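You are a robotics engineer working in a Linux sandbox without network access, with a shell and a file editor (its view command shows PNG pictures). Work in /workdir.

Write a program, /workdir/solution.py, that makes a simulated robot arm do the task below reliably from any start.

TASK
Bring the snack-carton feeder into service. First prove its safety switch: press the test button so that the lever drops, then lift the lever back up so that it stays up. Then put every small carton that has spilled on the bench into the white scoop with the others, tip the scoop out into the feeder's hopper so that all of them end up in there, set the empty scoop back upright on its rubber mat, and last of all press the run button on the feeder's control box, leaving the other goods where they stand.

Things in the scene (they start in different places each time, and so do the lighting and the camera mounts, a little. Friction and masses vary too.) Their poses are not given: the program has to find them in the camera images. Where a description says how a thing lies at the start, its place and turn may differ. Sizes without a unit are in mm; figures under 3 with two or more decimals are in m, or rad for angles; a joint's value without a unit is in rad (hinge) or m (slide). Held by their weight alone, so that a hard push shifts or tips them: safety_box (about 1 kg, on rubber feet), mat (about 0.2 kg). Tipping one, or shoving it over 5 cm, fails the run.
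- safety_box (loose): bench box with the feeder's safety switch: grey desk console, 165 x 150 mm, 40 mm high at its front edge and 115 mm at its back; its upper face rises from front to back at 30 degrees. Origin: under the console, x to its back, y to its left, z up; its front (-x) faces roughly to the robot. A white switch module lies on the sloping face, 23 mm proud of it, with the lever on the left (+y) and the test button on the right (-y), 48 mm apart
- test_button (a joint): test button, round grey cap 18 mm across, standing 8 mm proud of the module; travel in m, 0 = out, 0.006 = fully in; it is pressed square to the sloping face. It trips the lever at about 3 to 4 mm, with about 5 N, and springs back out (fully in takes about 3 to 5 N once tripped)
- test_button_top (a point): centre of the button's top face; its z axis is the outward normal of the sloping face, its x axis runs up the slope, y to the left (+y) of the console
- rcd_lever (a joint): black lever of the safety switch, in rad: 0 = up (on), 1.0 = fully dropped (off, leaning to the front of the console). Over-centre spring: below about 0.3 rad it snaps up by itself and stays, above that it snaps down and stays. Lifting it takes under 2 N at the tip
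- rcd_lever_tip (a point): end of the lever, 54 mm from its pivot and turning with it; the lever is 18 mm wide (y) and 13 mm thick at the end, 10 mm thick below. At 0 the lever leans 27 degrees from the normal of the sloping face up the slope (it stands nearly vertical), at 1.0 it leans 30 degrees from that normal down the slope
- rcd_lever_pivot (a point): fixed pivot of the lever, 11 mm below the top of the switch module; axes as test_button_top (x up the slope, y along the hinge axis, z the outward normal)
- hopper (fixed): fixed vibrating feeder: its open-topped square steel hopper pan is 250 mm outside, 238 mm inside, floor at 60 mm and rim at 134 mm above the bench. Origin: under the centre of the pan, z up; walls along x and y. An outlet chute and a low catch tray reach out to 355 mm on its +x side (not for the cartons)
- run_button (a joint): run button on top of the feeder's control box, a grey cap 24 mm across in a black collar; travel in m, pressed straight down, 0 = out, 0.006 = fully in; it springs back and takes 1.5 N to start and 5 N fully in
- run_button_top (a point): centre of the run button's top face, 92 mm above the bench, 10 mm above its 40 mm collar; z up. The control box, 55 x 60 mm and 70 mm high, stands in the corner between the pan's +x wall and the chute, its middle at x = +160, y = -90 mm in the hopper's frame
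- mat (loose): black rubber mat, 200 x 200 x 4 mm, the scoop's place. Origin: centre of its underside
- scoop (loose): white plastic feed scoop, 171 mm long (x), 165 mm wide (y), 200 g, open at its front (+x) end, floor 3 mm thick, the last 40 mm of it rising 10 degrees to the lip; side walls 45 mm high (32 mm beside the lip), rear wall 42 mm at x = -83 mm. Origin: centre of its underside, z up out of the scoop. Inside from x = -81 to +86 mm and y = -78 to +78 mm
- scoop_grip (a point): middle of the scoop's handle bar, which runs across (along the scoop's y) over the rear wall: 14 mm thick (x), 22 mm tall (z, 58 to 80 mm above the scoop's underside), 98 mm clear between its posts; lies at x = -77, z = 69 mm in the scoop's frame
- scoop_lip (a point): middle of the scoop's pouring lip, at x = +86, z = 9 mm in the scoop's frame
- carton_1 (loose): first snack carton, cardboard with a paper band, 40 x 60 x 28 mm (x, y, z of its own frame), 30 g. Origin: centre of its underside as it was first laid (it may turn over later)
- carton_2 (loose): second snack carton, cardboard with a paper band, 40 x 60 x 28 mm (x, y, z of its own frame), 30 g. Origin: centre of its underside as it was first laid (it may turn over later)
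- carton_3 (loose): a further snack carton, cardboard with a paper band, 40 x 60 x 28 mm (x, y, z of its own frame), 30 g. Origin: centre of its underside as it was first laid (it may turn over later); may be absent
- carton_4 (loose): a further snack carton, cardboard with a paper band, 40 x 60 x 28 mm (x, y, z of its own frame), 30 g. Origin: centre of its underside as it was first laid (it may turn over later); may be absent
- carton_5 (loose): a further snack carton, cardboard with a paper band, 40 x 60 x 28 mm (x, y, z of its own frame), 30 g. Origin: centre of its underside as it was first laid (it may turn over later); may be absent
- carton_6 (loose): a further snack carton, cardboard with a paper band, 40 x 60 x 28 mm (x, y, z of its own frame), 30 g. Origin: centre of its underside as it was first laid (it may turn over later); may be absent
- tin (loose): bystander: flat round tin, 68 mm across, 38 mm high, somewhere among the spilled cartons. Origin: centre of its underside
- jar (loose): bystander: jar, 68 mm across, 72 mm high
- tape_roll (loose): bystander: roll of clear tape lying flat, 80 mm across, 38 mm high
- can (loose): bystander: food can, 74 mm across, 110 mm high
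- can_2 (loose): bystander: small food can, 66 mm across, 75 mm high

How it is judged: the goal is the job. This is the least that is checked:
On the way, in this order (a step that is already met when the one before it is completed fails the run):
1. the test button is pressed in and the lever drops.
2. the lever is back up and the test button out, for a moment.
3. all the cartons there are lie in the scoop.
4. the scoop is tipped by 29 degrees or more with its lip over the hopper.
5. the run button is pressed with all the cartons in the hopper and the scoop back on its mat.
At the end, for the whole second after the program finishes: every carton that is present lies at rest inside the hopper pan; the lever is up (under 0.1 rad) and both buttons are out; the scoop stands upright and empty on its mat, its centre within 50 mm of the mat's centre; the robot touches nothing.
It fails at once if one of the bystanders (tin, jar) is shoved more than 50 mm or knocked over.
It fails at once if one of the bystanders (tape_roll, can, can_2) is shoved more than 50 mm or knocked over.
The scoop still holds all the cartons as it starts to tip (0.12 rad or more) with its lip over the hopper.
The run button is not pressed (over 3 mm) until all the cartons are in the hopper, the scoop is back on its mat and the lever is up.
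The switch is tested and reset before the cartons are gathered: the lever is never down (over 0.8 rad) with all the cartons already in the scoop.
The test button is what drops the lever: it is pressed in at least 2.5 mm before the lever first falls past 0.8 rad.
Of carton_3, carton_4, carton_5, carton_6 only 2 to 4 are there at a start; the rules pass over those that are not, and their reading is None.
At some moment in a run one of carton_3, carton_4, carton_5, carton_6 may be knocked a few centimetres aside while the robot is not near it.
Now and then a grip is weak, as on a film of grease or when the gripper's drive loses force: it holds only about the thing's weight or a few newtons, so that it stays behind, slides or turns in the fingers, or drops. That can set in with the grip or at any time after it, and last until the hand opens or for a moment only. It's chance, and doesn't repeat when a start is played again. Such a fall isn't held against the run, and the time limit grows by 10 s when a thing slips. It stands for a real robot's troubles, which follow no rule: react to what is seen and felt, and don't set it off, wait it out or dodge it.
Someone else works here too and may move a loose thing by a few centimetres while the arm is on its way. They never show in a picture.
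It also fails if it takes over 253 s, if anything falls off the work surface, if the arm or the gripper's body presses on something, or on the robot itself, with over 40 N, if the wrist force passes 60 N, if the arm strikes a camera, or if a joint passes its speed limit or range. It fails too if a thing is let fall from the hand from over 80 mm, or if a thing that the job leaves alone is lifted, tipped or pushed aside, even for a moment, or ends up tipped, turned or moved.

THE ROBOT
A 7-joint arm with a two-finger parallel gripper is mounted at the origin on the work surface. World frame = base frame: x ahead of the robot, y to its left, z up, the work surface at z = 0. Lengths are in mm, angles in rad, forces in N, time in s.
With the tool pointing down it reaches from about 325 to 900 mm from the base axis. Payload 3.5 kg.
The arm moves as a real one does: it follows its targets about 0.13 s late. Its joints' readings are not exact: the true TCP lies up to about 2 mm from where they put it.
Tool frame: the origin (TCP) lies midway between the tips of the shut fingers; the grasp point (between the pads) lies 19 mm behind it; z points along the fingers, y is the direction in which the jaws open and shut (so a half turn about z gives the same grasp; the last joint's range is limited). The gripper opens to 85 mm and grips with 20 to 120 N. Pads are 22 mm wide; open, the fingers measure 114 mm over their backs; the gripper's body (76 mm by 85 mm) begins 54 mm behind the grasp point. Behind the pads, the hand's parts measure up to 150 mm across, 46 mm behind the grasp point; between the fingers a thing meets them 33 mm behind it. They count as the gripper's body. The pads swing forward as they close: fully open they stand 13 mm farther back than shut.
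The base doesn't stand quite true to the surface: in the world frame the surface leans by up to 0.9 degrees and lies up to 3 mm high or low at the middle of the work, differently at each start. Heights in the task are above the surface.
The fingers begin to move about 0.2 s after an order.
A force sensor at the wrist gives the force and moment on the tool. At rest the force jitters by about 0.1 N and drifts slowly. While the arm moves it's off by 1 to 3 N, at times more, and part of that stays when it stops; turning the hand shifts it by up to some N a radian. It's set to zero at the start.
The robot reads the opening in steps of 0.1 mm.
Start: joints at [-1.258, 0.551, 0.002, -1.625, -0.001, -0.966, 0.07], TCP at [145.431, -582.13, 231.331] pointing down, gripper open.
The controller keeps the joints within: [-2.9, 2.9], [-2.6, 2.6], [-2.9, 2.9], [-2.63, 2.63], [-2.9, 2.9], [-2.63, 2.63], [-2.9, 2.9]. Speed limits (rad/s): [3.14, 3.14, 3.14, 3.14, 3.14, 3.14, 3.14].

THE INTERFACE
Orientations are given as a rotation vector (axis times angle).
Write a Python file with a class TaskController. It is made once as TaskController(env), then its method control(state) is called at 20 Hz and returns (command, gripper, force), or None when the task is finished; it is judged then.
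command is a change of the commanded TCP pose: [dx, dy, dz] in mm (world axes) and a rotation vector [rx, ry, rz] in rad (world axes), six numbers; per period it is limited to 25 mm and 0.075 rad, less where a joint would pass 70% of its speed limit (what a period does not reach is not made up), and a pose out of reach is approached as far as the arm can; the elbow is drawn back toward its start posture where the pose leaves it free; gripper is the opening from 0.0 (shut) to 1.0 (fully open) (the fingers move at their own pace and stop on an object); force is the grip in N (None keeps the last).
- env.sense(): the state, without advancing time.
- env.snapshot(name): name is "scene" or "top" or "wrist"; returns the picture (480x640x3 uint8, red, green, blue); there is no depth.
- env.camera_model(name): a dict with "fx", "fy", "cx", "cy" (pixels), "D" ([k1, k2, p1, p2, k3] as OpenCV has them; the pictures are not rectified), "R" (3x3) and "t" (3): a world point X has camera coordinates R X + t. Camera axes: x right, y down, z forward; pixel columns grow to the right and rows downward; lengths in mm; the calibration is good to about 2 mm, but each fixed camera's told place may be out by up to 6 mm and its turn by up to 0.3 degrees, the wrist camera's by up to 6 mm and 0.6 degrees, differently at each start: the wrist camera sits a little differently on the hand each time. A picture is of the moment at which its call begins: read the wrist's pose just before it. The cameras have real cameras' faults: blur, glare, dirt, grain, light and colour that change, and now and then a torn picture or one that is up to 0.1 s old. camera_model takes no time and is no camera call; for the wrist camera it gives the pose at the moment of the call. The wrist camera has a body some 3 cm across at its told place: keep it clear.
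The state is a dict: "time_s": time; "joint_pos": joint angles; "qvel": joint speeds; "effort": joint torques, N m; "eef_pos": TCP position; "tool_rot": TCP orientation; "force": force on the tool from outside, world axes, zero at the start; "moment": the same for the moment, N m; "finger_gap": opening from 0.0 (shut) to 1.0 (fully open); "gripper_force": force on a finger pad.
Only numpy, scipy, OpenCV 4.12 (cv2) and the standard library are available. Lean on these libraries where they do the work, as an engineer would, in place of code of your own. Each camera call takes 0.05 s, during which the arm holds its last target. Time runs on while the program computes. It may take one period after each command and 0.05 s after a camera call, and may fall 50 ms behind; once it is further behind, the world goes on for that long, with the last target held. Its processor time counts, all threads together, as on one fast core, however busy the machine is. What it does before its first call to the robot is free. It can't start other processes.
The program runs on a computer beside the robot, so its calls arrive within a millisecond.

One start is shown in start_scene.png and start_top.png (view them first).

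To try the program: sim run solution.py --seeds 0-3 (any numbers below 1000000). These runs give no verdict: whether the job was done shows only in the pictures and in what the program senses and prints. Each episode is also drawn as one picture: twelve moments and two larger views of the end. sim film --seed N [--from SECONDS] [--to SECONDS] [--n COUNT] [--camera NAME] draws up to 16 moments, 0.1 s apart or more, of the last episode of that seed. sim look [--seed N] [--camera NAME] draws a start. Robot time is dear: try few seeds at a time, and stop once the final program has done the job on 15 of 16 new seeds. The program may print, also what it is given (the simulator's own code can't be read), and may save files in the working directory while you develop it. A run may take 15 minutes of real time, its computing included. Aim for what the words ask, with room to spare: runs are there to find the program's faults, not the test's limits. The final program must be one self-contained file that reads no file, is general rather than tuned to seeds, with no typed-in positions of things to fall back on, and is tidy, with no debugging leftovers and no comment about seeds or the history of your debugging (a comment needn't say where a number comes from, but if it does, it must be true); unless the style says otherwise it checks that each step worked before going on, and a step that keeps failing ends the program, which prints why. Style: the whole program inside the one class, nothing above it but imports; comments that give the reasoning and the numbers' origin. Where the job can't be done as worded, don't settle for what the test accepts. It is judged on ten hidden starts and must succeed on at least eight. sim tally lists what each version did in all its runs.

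View /workdir/start_scene.png

View /workdir/start_top.png

```bash
cd /workdir; ls -la; sim --help; sim run --help; sim look --help; sim film --help; nproc; python3 -c "import cv2,scipy,numpy;print(cv2.__version__,scipy.__version__,numpy.__version__)"; pip list 2>/dev/null
```

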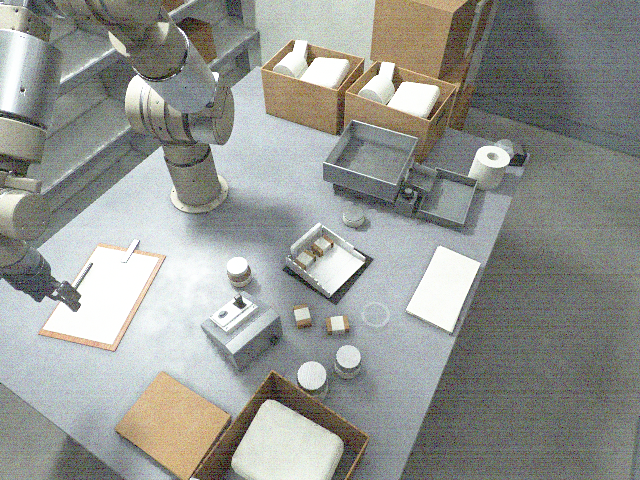

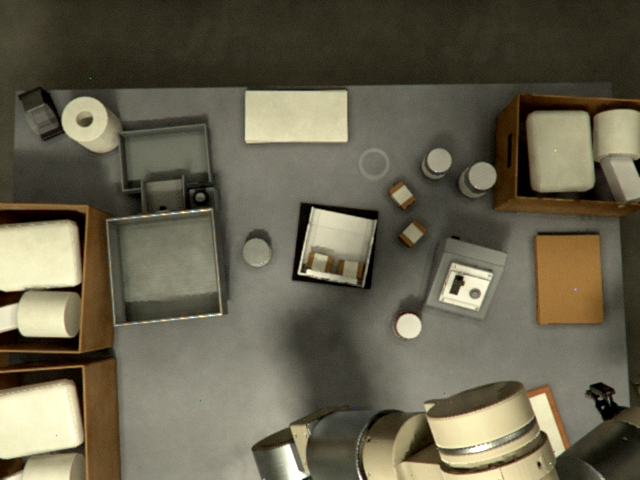

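```text
total 1168
drwxr-xr-x  3 agent agent   4096 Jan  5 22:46 .
drwxr-xr-x 23 root  root    4096 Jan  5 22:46 ..
drwxr-xr-x  2 agent agent   4096 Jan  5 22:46 pics
-rw-r--r--  1 agent agent 719639 Jan  1  1970 start_scene.png
-rw-r--r--  1 agent agent 462111 Jan  1  1970 start_top.png
usage: sim [-h] {run,look,film,tally} ...

positional arguments:
  {run,look,film,tally}

options:
  -h, --help            show this help message and exit
usage: sim run [-h] [--seeds SEEDS] [--film] program

positional arguments:
  program

options:
  -h, --help     show this help message and exit
  --seeds SEEDS
  --film
usage: sim look [-h] [--seed SEED] [--camera CAMERA]

options:
  -h, --help       show this help message and exit
  --seed SEED
  --camera CAMERA
usage: sim film [-h] [--seed SEED] [--from START] [--to STOP] [--n N]
                [--camera CAMERA]

options:
  -h, --help       show this help message and exit
  --seed SEED
  --from START
  --to STOP
  --n N
  --camera CAMERA
4
4.12.0 1.16.1 2.3.5
```

```bash
cd /workdir; sim tally; for s in 1 2 3; do time sim look --seed $s --camera top; done; sim look --seed 1 --camera wrist; sim look --seed 1;  ls pics
```

```text
no runs yet
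picture: /workdir/pics/look_1.png
picture: /workdir/pics/look_2.png
picture: /workdir/pics/look_3.png
picture: /workdir/pics/look_4.png
picture: /workdir/pics/look_5.png
look_1.png
look_2.png
look_3.png
look_4.png
look_5.png

real	0m3.753s
user	0m0.026s
sys	0m0.013s

real	0m3.213s
user	0m0.031s
sys	0m0.004s

real	0m3.075s
user	0m0.032s
sys	0m0.009s
```

```bash
cd /workdir; for s in 4 5 6 7 8 9 10 11 12; do sim look --seed $s --camera top; done; python3 -c "
import cv2,numpy as np
ids=[1,2,3]+list(range(6,15))
im=[cv2.imread(f'pics/look_{i}.png') for i in ids]
print([i.shape for i in im], cv2.imread('pics/look_5.png').shape)
for k in range(2):
  cv2.imwrite(f'm{k}.png',np.vstack([np.hstack(im[6*k+j*2:6*k+j*2+2]) for j in range(3)]))
"
```

View /workdir/m0.png

View /workdir/m1.png

View /workdir/pics/look_4.png

```text
picture: /workdir/pics/look_6.png
picture: /workdir/pics/look_7.png
picture: /workdir/pics/look_8.png
picture: /workdir/pics/look_9.png
picture: /workdir/pics/look_10.png
picture: /workdir/pics/look_11.png
picture: /workdir/pics/look_12.png
picture: /workdir/pics/look_13.png
picture: /workdir/pics/look_14.png
[(480, 640, 3), (480, 640, 3), (480, 640, 3), (480, 640, 3), (480, 640, 3), (480, 640, 3), (480, 640, 3), (480, 640, 3), (480, 640, 3), (480, 640, 3), (480, 640, 3), (480, 640, 3)] (480, 640, 3)
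```

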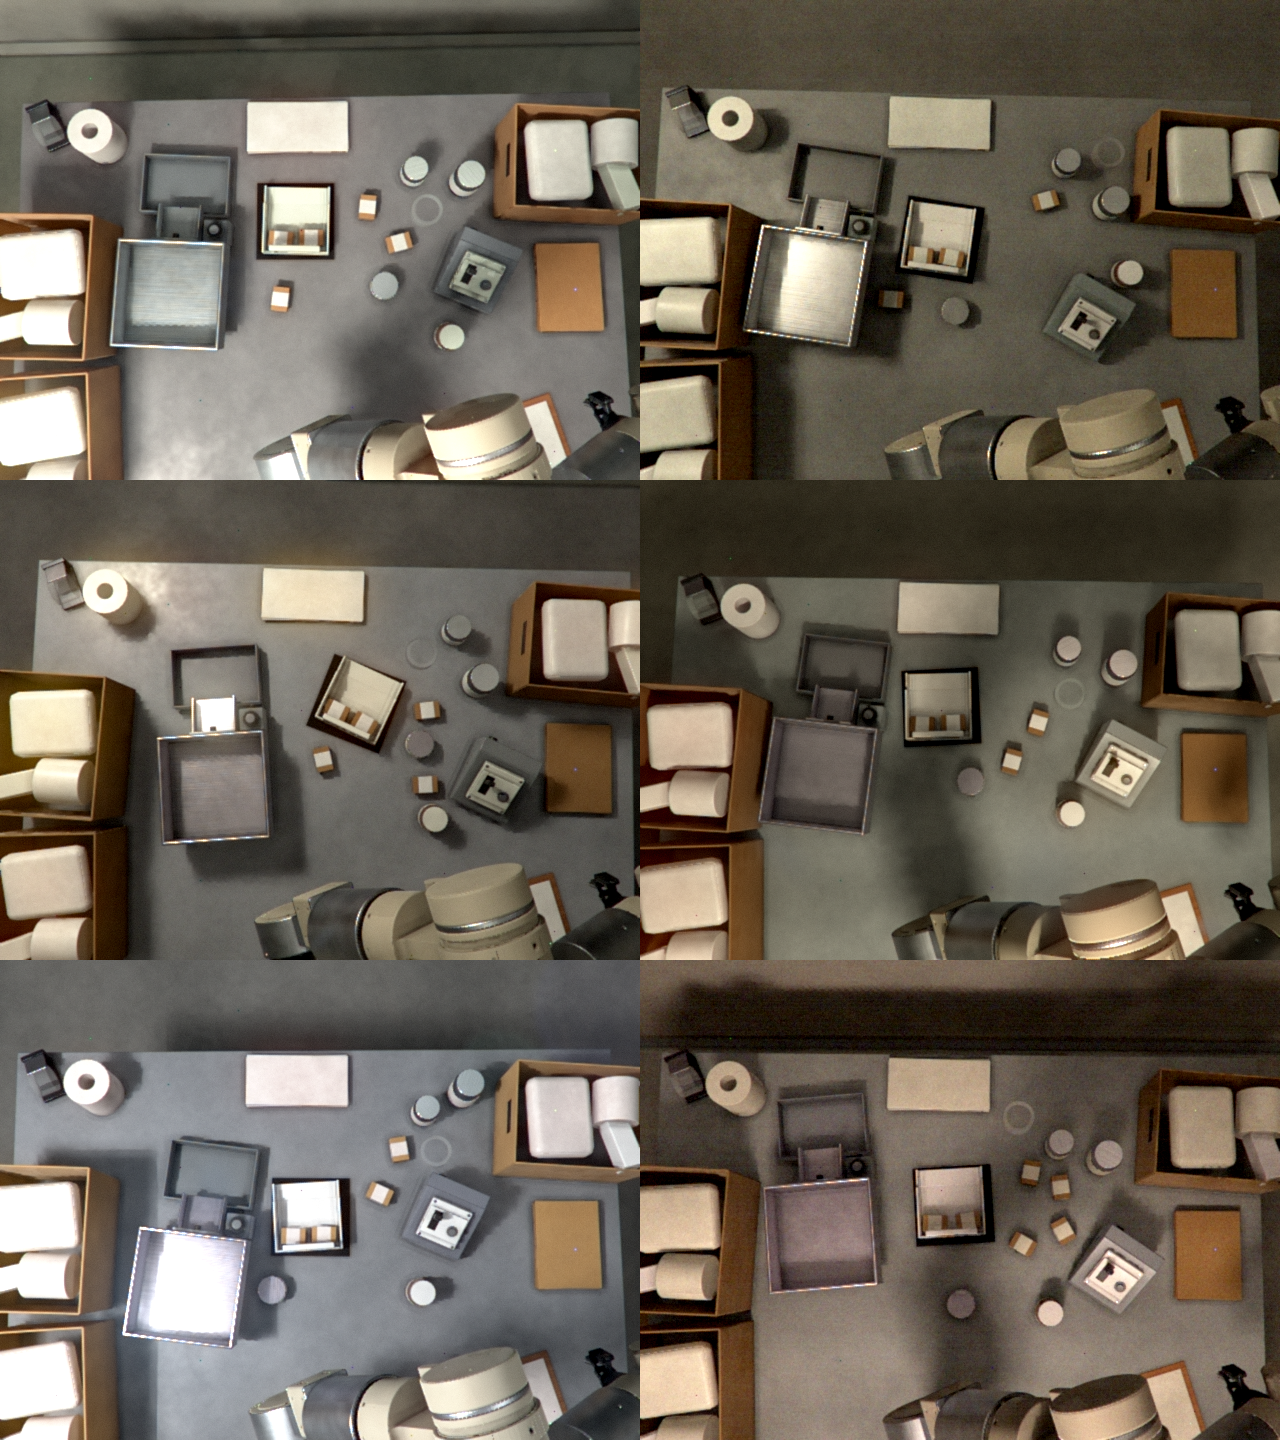

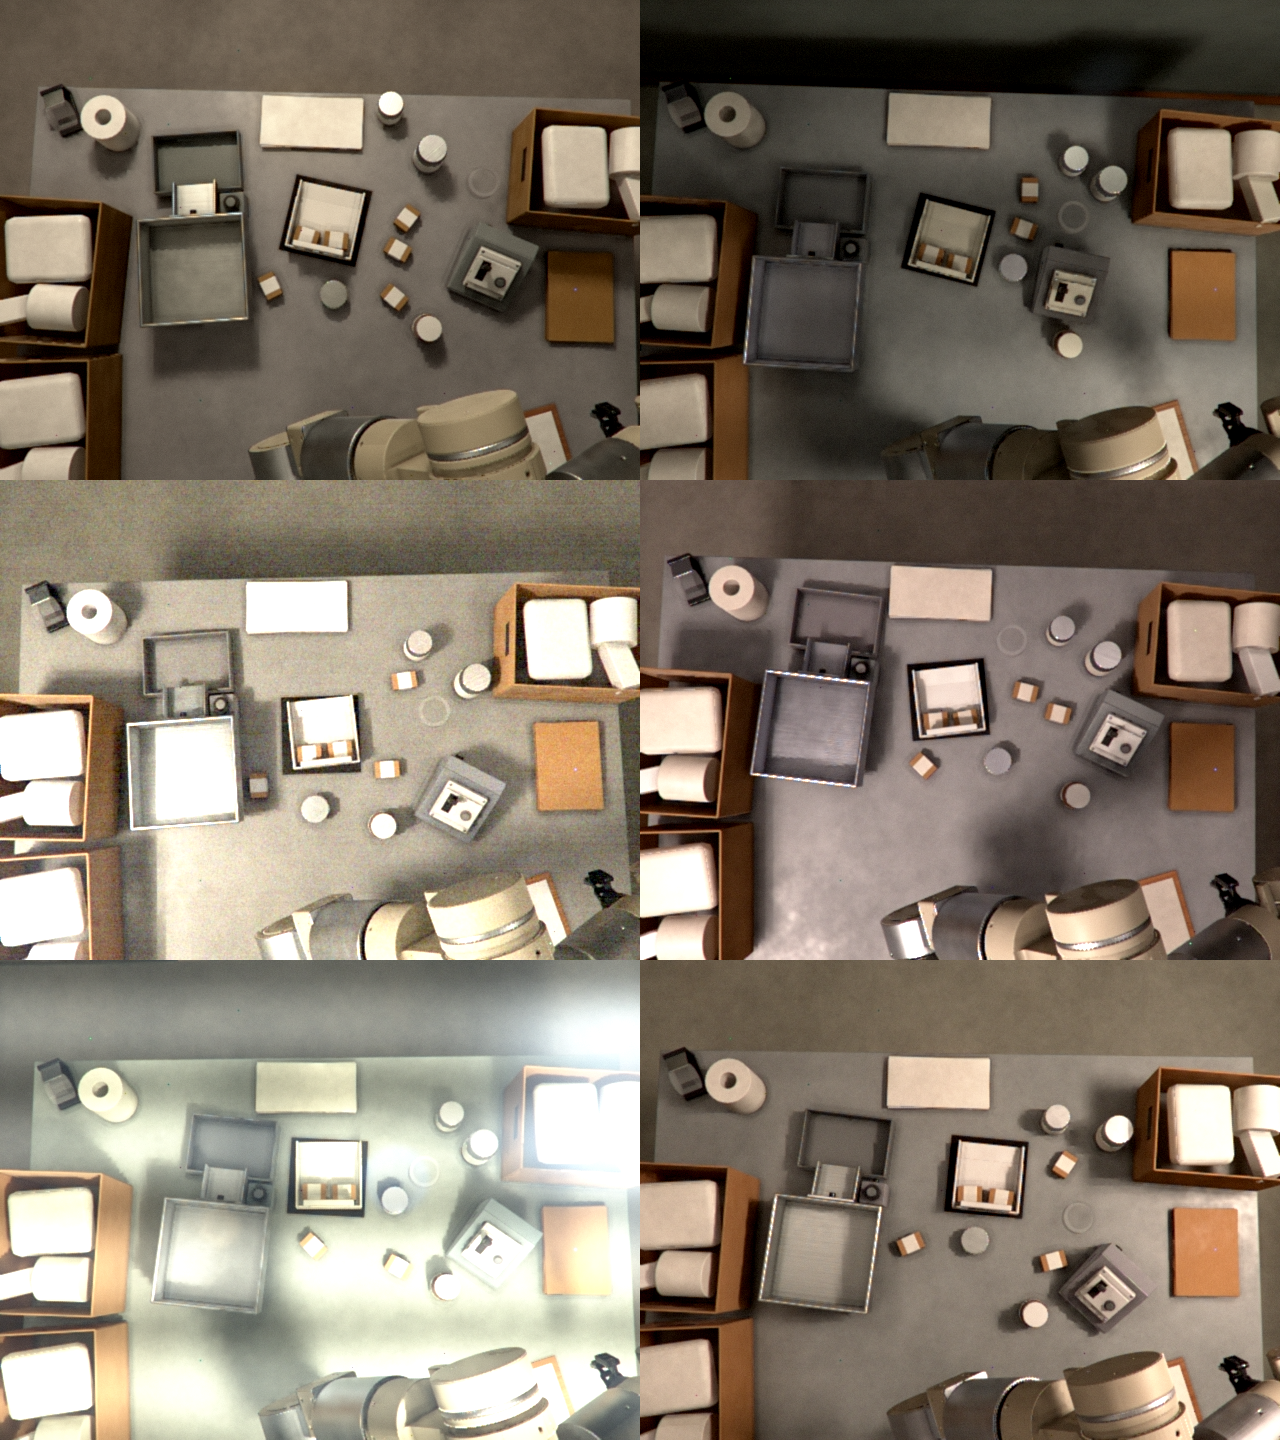

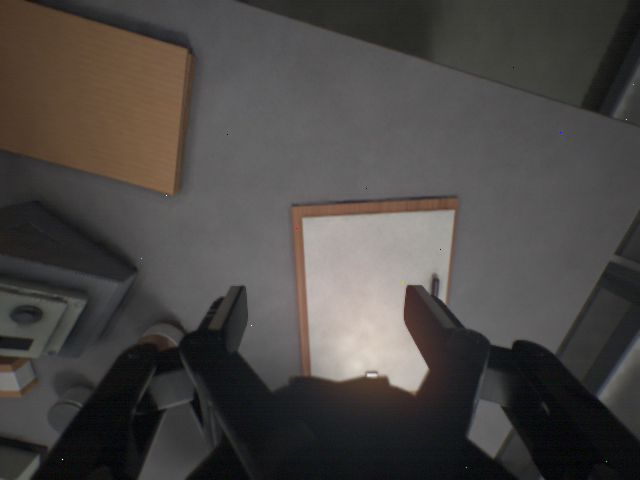

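```bash
cd /workdir; ls; sim tally; mkdir -p d; cat > probe0.py <<'E'
import numpy as np
from scipy.spatial.transform import Rotation as Rot
class TaskController:
    def __init__(s,env): s.env=env
    def control(s,st):
        np.set_printoptions(precision=4,suppress=True)
        print(st)
        Rt=Rot.from_rotvec(st['tool_rot']).as_matrix(); print(Rt)
        for n in ['top','scene','wrist']:
            m=s.env.camera_model(n); print(n,m); R=np.array(m['R']); c=-R.T@np.array(m['t']); print('C',c)
        print(Rt.T@(c-st['eef_pos']), Rt.T@R.T)
        return None
E
sim run probe0.py --seeds 1
```

```text
m0.png
m1.png
pics
start_scene.png
start_top.png
no runs yet
seed 1: ran (1.3 s)
  peaks (forces smoothed over 0.04 s; joint_speed as a share of its limit): {'wrist_N': 0.19, 'joint_speed': 0.0}
  printed:
    {'time_s': 0.0, 'joint_pos': array([-1.2583,  0.5514,  0.0032, -1.63  ,  0.    , -0.9655,  0.0703]), 'qvel': array([-0.0026,  0.0002, -0.0003,  0.0002, -0.0001,  0.0011,  0.0007]), 'effort': array([  0.7111, -69.3457,  -5.3546,  17.1466,  -1.1423,  -0.0349,
             0.038 ]), 'eef_pos': array([ 145.4966, -579.0213,  229.3572]), 'tool_rot': array([-2.473 ,  1.9304,  0.0055]), 'force': array([0., 0., 0.]), 'moment': array([ 0.0021, -0.0048,  0.0014]), 'gripper_force': 0.0, 'finger_gap': 0.9994145199063231}
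    [[ 0.2428 -0.9701 -0.0001]
     [-0.9701 -0.2428  0.0056]
     [-0.0055 -0.0013 -1.    ]]
    top {'fx': 605.0666666666666, 'fy': 605.0666666666666, 'cx': 336.3, 'cy': 253.76666666666665, 'D': array([-0.0024,  0.    ,  0.    ,  0.    ,  0.    ]), 'R': array([[-0.0201, -0.9998, -0.0025],
           [-0.996 ,  0.0203, -0.0875],
           [ 0.0875,  0.0007, -0.9962]]), 't': array([ -22.9995,  530.4071, 1500.6025])}
    C [ 396.5134  -34.8288 1541.179 ]
    scene {'fx': 427.635, 'fy': 427.635, 'cx': 318.22, 'cy': 239.32, 'D': array([0., 0., 0., 0., 0.]), 'R': array([[ 0.8918,  0.4524, -0.0054],
           [ 0.3498, -0.6972, -0.6257],
           [-0.2868,  0.5562, -0.78  ]]), 't': array([-446.7649, -135.4046, 1471.1918])}
    C [ 867.7816 -710.5292 1060.3971]
    wrist {'fx': 267.8, 'fy': 286.92, 'cx': 308.06, 'cy': 229.94, 'D': array([0., 0., 0., 0., 0.]), 'R': array([[-0.9703, -0.2419, -0.0008],
           [-0.2313,  0.9269,  0.2954],
           [-0.0707,  0.2868, -0.9554]]), 't': array([ 14.5374, 531.1004, 552.7883])}
    C [ 176.0377 -647.3306  371.2514]
    [  72.9     -13.2312 -142.2794] [[-0.0009 -0.957  -0.2901]
     [ 1.     -0.001   0.0002]
     [-0.0005 -0.2901  0.957 ]]
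1 run
```

```bash
cd /workdir; cat > probe1.py <<'E'
import numpy as np, pickle
from scipy.spatial.transform import Rotation as Rot
def down(yaw,tx=0,ty=0): return Rot.from_euler('z',yaw)*Rot.from_euler('x',np.pi)*Rot.from_euler('xy',[tx,ty])
class TaskController:
    def __init__(s,env):
        s.env=env; st=env.sense(); s.p=st['eef_pos'].copy(); s.r=Rot.from_rotvec(st['tool_rot']); s.g=1.; s.log=[]; s.im=[]; s.gen=s.run()
    def control(s,st):
        s.st=st; s.log.append((st,s.p.copy(),s.r.as_rotvec(),s.g))
        c=next(s.gen,None)
        if c is None:
            pickle.dump((s.log,s.im),open('d/p1.pkl','wb')); return None
        return c,s.g,40
    def move(s,p,r):
        p=np.array(p,float); p0,r0=s.p.copy(),s.r; w=(r*r0.inv()).as_rotvec()
        n=int(max(np.linalg.norm(p-p0)/250,np.linalg.norm(w)/0.8,0.5)*20)
        for i in range(1,n+1):
            u=i/n; u=u*u*(3-2*u); pn=p0+u*(p-p0); rn=Rot.from_rotvec(u*w)*r0
            c=np.r_[pn-s.p,(rn*s.r.inv()).as_rotvec()]; s.p,s.r=pn,rn; yield c
        for i in range(10): yield np.zeros(6)
        print(np.round(s.st['eef_pos']-p,1),np.round((Rot.from_rotvec(s.st['tool_rot'])*r.inv()).as_rotvec(),4),np.round(s.st['joint_pos'],2),np.round(s.st['force'],1))
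    def snap(s,*names):
        for n in names:
            st=s.env.sense(); m=s.env.camera_model(n); s.im.append((n,m,st,s.env.snapshot(n)))
    def px(s,u,v,z):
        m=s.env.camera_model('top'); R=m['R']; c=-R.T@m['t']; d=R.T@[(u-m['cx'])/m['fx'],(v-m['cy'])/m['fy'],1]; return c+d*(z-c[2])/d[2]
    def run(s):
        s.snap('top','top','top','scene','scene','wrist')
        b=s.px(475,275,100); sc=s.px(296,220,0); h=s.px(168,293,134); c=s.px(399,241,28); print(b,sc,h,c)
        yield from s.move([b[0]-60,b[1]+30,240],down(-0.5)); s.snap('wrist','scene')
        s.g=0
        yield from s.move([b[0]-60,b[1]+30,200],down(-0.5,0,0.5)); s.snap('wrist','scene')
        yield from s.move([b[0]-60,b[1]+30,220],down(1.07,0.4)); s.snap('wrist','scene')
        s.g=1
        yield from s.move([c[0],c[1],180],down(0)); s.snap('wrist','scene','top')
        yield from s.move([sc[0]-30,sc[1],160],down(0)); s.snap('wrist','scene')
        yield from s.move([sc[0]-30,sc[1]+30,180],down(-1.57)); s.snap('wrist','scene')
        yield from s.move([h[0],h[1],300],down(0)); s.snap('wrist','scene','top')
        yield from s.move([h[0]-40,h[1]-40,330],down(-1,-0.9)); s.snap('wrist','scene','top')
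E
time sim run probe1.py --seeds 1; python3 -c "
import pickle,cv2,numpy as np
log,im=pickle.load(open('d/p1.pkl','rb'))
for n in ['wrist','scene']:
  w=[i[3][...,::-1] for i in im if i[0]==n][-8:]
  cv2.imwrite(n+'.png',np.vstack([np.hstack(w[j*2:j*2+2]) for j in range(4)]))
"
```

View /workdir/wrist.png

View /workdir/scene.png

```text
seed 1: ran (18.7 s)
  peaks (forces smoothed over 0.04 s; joint_speed as a share of its limit): {'wrist_N': 1.44, 'joint_speed': 0.63}
  printed:
    [ 465.59168382 -363.12871147  100.        ] [621.07452704  68.07337973   0.        ] [436.59145578 358.90818983 134.        ] [ 558.42031097 -192.0147046    28.        ]
    [-0.5 -3.5  1.9] [-0.004  -0.0041 -0.001 ] [-0.7   0.39  0.12 -1.86 -0.06 -0.89 -0.05] [0.6 0.7 0. ]
    [ 0.3 -3.5  2.6] [-0.0044 -0.0052 -0.0009] [-0.84  0.29  0.21 -2.31  0.23 -0.05 -0.38] [0.2 0.9 0.6]
    [-0.5 -3.1  2.2] [ 0.004  -0.0026 -0.0025] [-0.85  0.6   0.4  -1.62 -0.21 -1.37 -1.45] [-0.2  1.7  0.2]
    [ 0.2 -3.1  2.2] [-0.001  -0.0062 -0.0008] [-0.26  0.6  -0.01 -1.7   0.01 -0.84 -0.27] [0.7 1.3 0.1]
    [-0.1 -3.8  2.1] [-0.0016 -0.0057 -0.0016] [ 0.19  0.63 -0.02 -1.7   0.01 -0.8   0.17] [0.3 1.1 0.1]
    [-0.1 -3.1  2. ] [-0.0055  0.0015 -0.0005] [ 0.39  0.69 -0.26 -1.59  0.21 -0.9   1.63] [ 0.  -0.1  0.3]
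    [ 0.  -3.3  1.9] [-0.0016 -0.0058 -0.0004] [ 0.68  0.39  0.12 -1.68 -0.06 -1.07  0.81] [0.6 1.  0. ]
    [-0.2 -2.8  2.1] [-0.0033 -0.0011  0.0043] [ 0.65  0.85  0.1  -1.07  0.07 -2.11  1.76] [ 0.8  0.6 -0.6]
seed 1 drawn, picture: /workdir/pics/film_2_1.png
1 run

real	0m34.857s
user	0m0.034s
sys	0m0.018s
```

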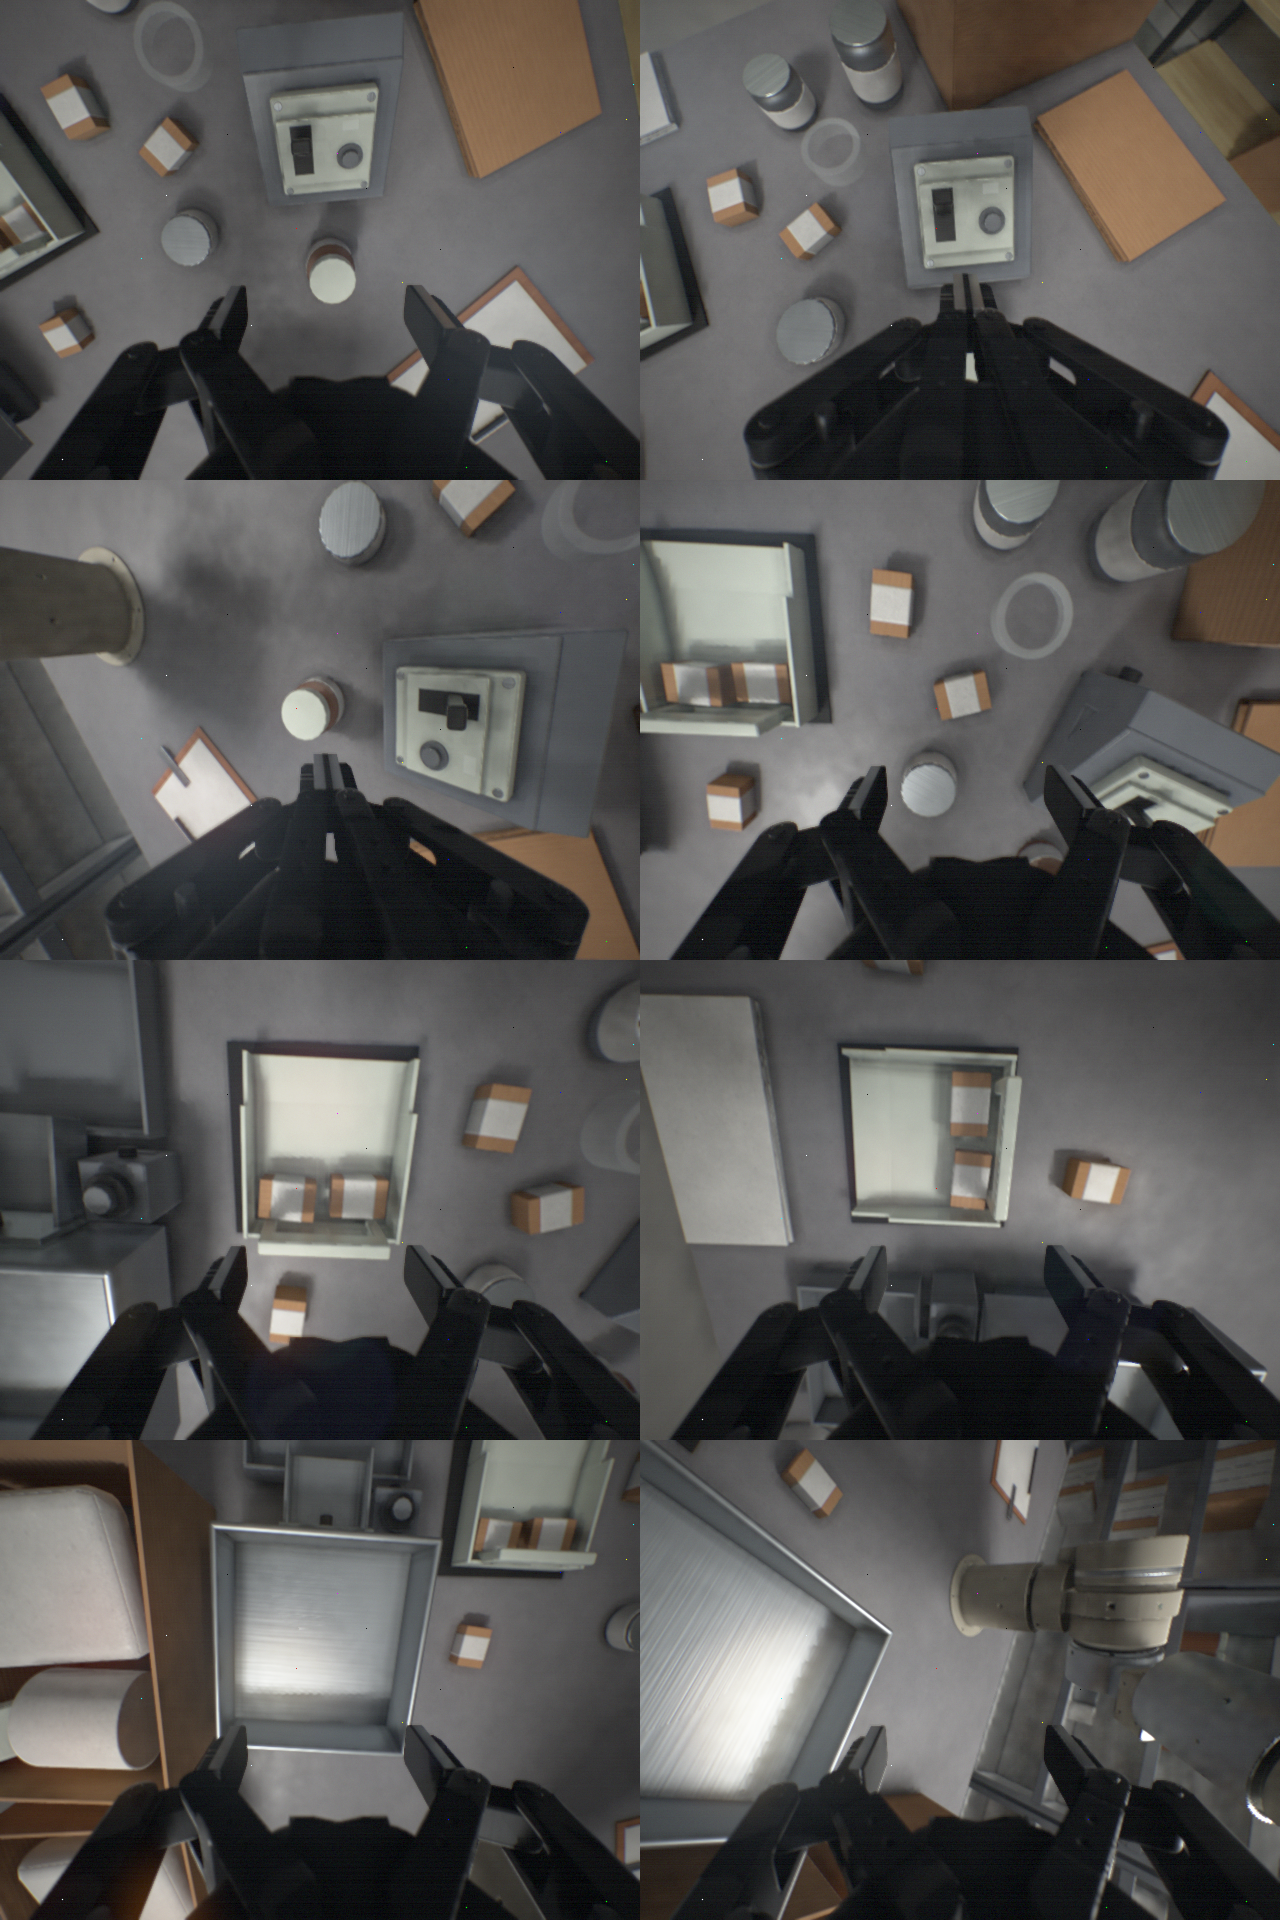

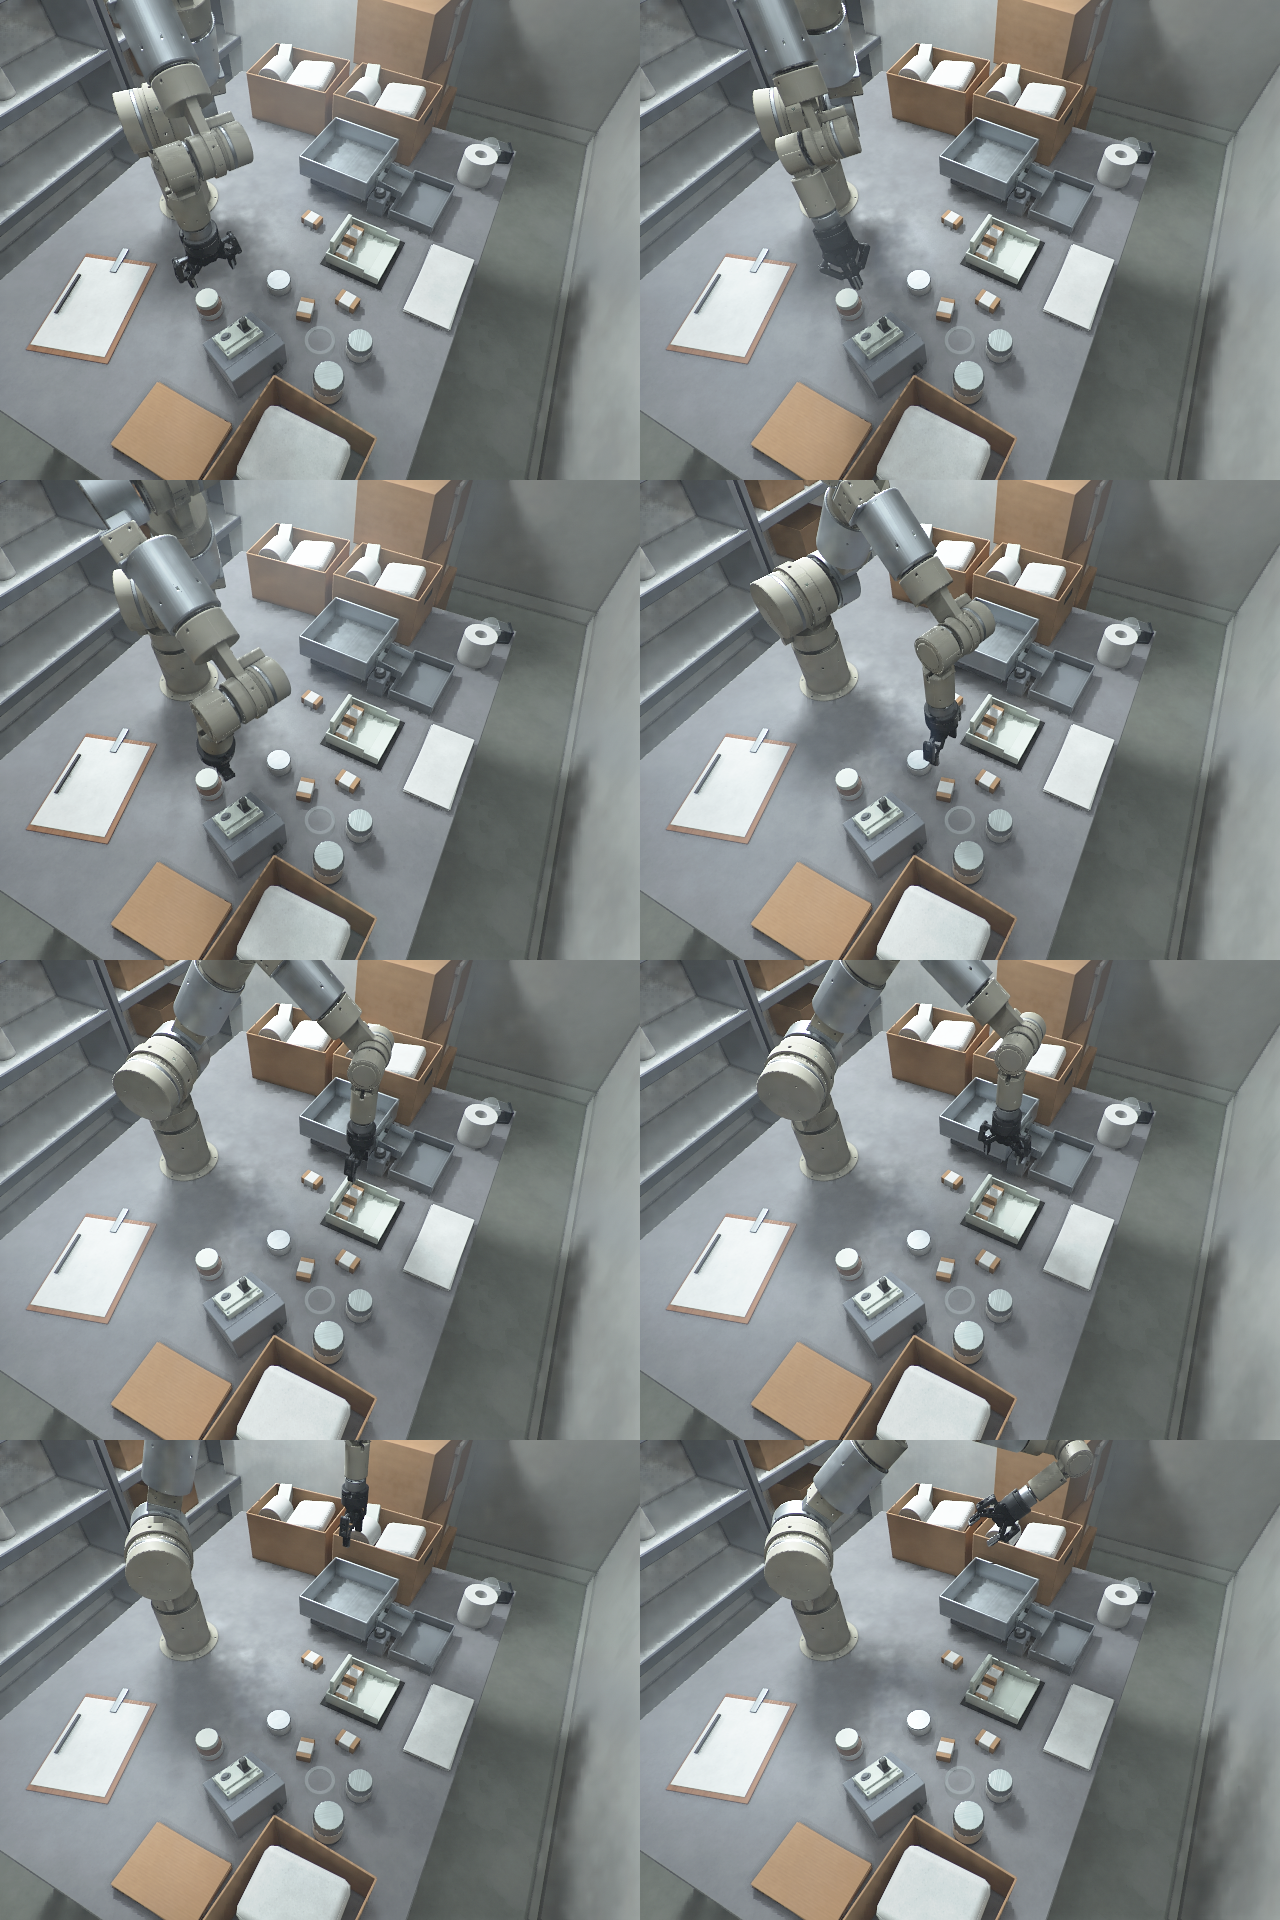

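```bash
cd /workdir; cat > kin.py <<'E'
import pickle,numpy as np
from scipy.spatial.transform import Rotation as Rot
np.set_printoptions(precision=3,suppress=True,linewidth=150)
log,im=pickle.load(open('d/p1.pkl','rb'))
Q=np.array([l[0]['joint_pos'] for l in log]);P=np.array([l[0]['eef_pos'] for l in log]);RV=np.array([l[0]['tool_rot'] for l in log])
ax=np.array([[0,0,1],[0,1,0],[0,0,1],[0,-1,0],[0,0,1],[0,-1,0],[0,0,1]])
R=Rot.identity(len(Q));Rs=[]
for i in range(7): R=R*Rot.from_rotvec(Q[:,i:i+1]*ax[i]); Rs.append(R.as_matrix())
print((R.inv()*Rot.from_rotvec(RV)).as_rotvec()[::40])
A=np.stack([Rs[0][:,:,2],Rs[0][:,:,0],Rs[0][:,:,1],Rs[2][:,:,2],Rs[2][:,:,0],Rs[2][:,:,1],Rs[4][:,:,2],Rs[4][:,:,0],Rs[4][:,:,1],Rs[6][:,:,2],Rs[1][:,:,0],Rs[3][:,:,0],Rs[5][:,:,0],Rs[6][:,:,0],Rs[6][:,:,1]],-1).reshape(-1,15)
x=np.linalg.lstsq(A,P.ravel(),rcond=None)[0];print(x,np.abs(A@x-P.ravel()).max())
for l in log[:70:2]: print(round(l[0]['time_s'],2),l[0]['eef_pos']-l[1],l[0]['force'],round(l[0]['finger_gap'],3),l[3],l[0]['gripper_force'])
E
python3 kin.py
cat > ortho.py <<'E'
import pickle,numpy as np,cv2
log,im=pickle.load(open('d/p1.pkl','rb'))
W=[i for i in im if i[0]=='wrist'][1:]
def crop(i,x,y,w,h,s):
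    c=cv2.resize(W[i][3][y:y+h,x:x+w,::-1],None,fx=s,fy=s,interpolation=cv2.INTER_CUBIC); return cv2.convertScaleAbs(c,alpha=1.5)
cv2.imwrite('a.png',crop(1,230,90,180,210,5))
cv2.imwrite('b.png',crop(2,370,140,270,230,4))
cv2.imwrite('c.png',crop(0,230,0,180,210,5))
cv2.imwrite('e.png',np.hstack([crop(4,215,70,220,240,4),crop(5,185,60,220,240,4)])//3*2)
E
python3 ortho.py
```

View /workdir/a.png

View /workdir/b.png

View /workdir/c.png

```text
[[-0.     0.     3.141]
 [ 0.    -0.     3.141]
 [ 0.    -0.     3.141]
 [ 0.     0.     3.141]
 [-0.    -0.     3.141]
 [ 0.     0.     3.141]
 [-0.    -0.     3.141]
 [ 0.     0.     3.141]
 [ 0.     0.     3.141]]
[343.91   0.   117.25 526.52  -0.   -94.28 392.13   0.   -64.33 337.92   0.    -0.     0.    -0.    -0.  ] 8.526512829121202e-13
0.0 [0. 0. 0.] [0. 0. 0.] 0.999 1.0 0.0
0.4 [-3.727 -3.571 -0.112] [ 0.226  0.043 -0.074] 0.999 1.0 0.0
0.5 [-12.604 -11.942  -0.099] [-0.656 -0.311  0.341] 0.999 1.0 0.0
0.6 [-20.033 -19.462   0.076] [-0.657 -0.414  0.03 ] 0.999 1.0 0.0
0.7 [-24.601 -25.163   0.496] [-0.008 -0.384 -0.846] 0.999 1.0 0.0
0.8 [-28.557 -29.529   0.927] [-0.335 -0.716  0.136] 0.999 1.0 0.0
0.9 [-31.588 -32.527   1.165] [-0.077  0.183  0.025] 0.999 1.0 0.0
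1.0 [-33.193 -34.189   1.431] [ 0.16  -0.343  0.947] 0.999 1.0 0.0
1.1 [-33.479 -34.481   1.707] [-0.761  0.302 -0.097] 0.999 1.0 0.0
1.2 [-32.413 -33.408   1.976] [ 0.434  0.477 -0.465] 0.999 1.0 0.0
1.3 [-29.99  -30.956   2.218] [0.206 0.571 1.162] 0.999 1.0 0.0
1.4 [-26.163 -27.132   2.446] [ 1.357  1.153 -0.284] 0.999 1.0 0.0
1.5 [-20.721 -22.062   2.655] [ 0.806  0.874 -0.26 ] 0.999 1.0 0.0
1.6 [-13.789 -15.603   2.817] [ 0.716  1.96  -0.672] 0.999 1.0 0.0
1.7 [-6.396 -7.267  2.809] [ 0.654  1.315 -0.353] 0.999 1.0 0.0
1.8 [-0.396 -2.917  3.22 ] [0.9   1.446 0.601] 0.999 1.0 0.0
1.9 [-0.32  -3.217  2.607] [0.684 0.601 0.227] 0.999 1.0 0.0
2.0 [-0.844 -3.573  2.056] [0.508 0.643 0.027] 0.999 1.0 0.0
2.1 [-0.649 -3.584  1.946] [0.587 0.746 0.355] 0.999 1.0 0.0
2.2 [-0.457 -3.464  1.946] [0.558 0.666 0.035] 0.999 1.0 0.0
2.4 [ 0.163 -3.403  4.708] [0.086 0.786 0.821] 0.999 0 0.0
2.5 [ 2.888 -4.686  8.764] [1.53  0.624 0.509] 0.999 0 0.0
2.6 [ 3.048 -4.514 12.004] [0.607 0.832 0.634] 0.857 0 0.0
2.7 [ 2.652 -3.493 13.537] [ 0.273 -0.068  1.129] 0.692 0 0.0
2.8 [ 1.763 -2.034 11.977] [-0.178  0.636  1.127] 0.515 0 0.0
2.9 [ 0.061 -0.739  6.451] [-0.368  1.579 -0.296] 0.33 0 0.0
3.0 [-1.999 -0.467  1.767] [-0.999  1.398 -0.593] 0.144 0 0.0
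3.1 [-0.999 -3.22   2.461] [-0.199  0.778  0.306] 0.002 0 0.0
3.2 [ 0.385 -4.173  3.152] [0.481 0.995 0.262] 0.0 0 0.0
3.3 [ 0.36  -3.898  2.993] [-0.118  0.691  0.362] 0.0 0 0.0
3.4 [ 0.316 -3.495  2.624] [0.192 0.866 0.617] 0.0 0 0.0
3.6 [ 0.229 -2.847  1.898] [0.448 0.939 0.098] 0.0 0 0.0
3.7 [-0.64  -2.31   0.843] [-0.093  0.841 -0.138] 0.0 0 0.0
3.8 [-0.249 -1.925  0.386] [0.488 1.195 0.225] 0.0 0 0.0
3.9 [-0.137 -2.145  0.385] [-0.291  1.15   0.241] 0.0 0 0.0
```

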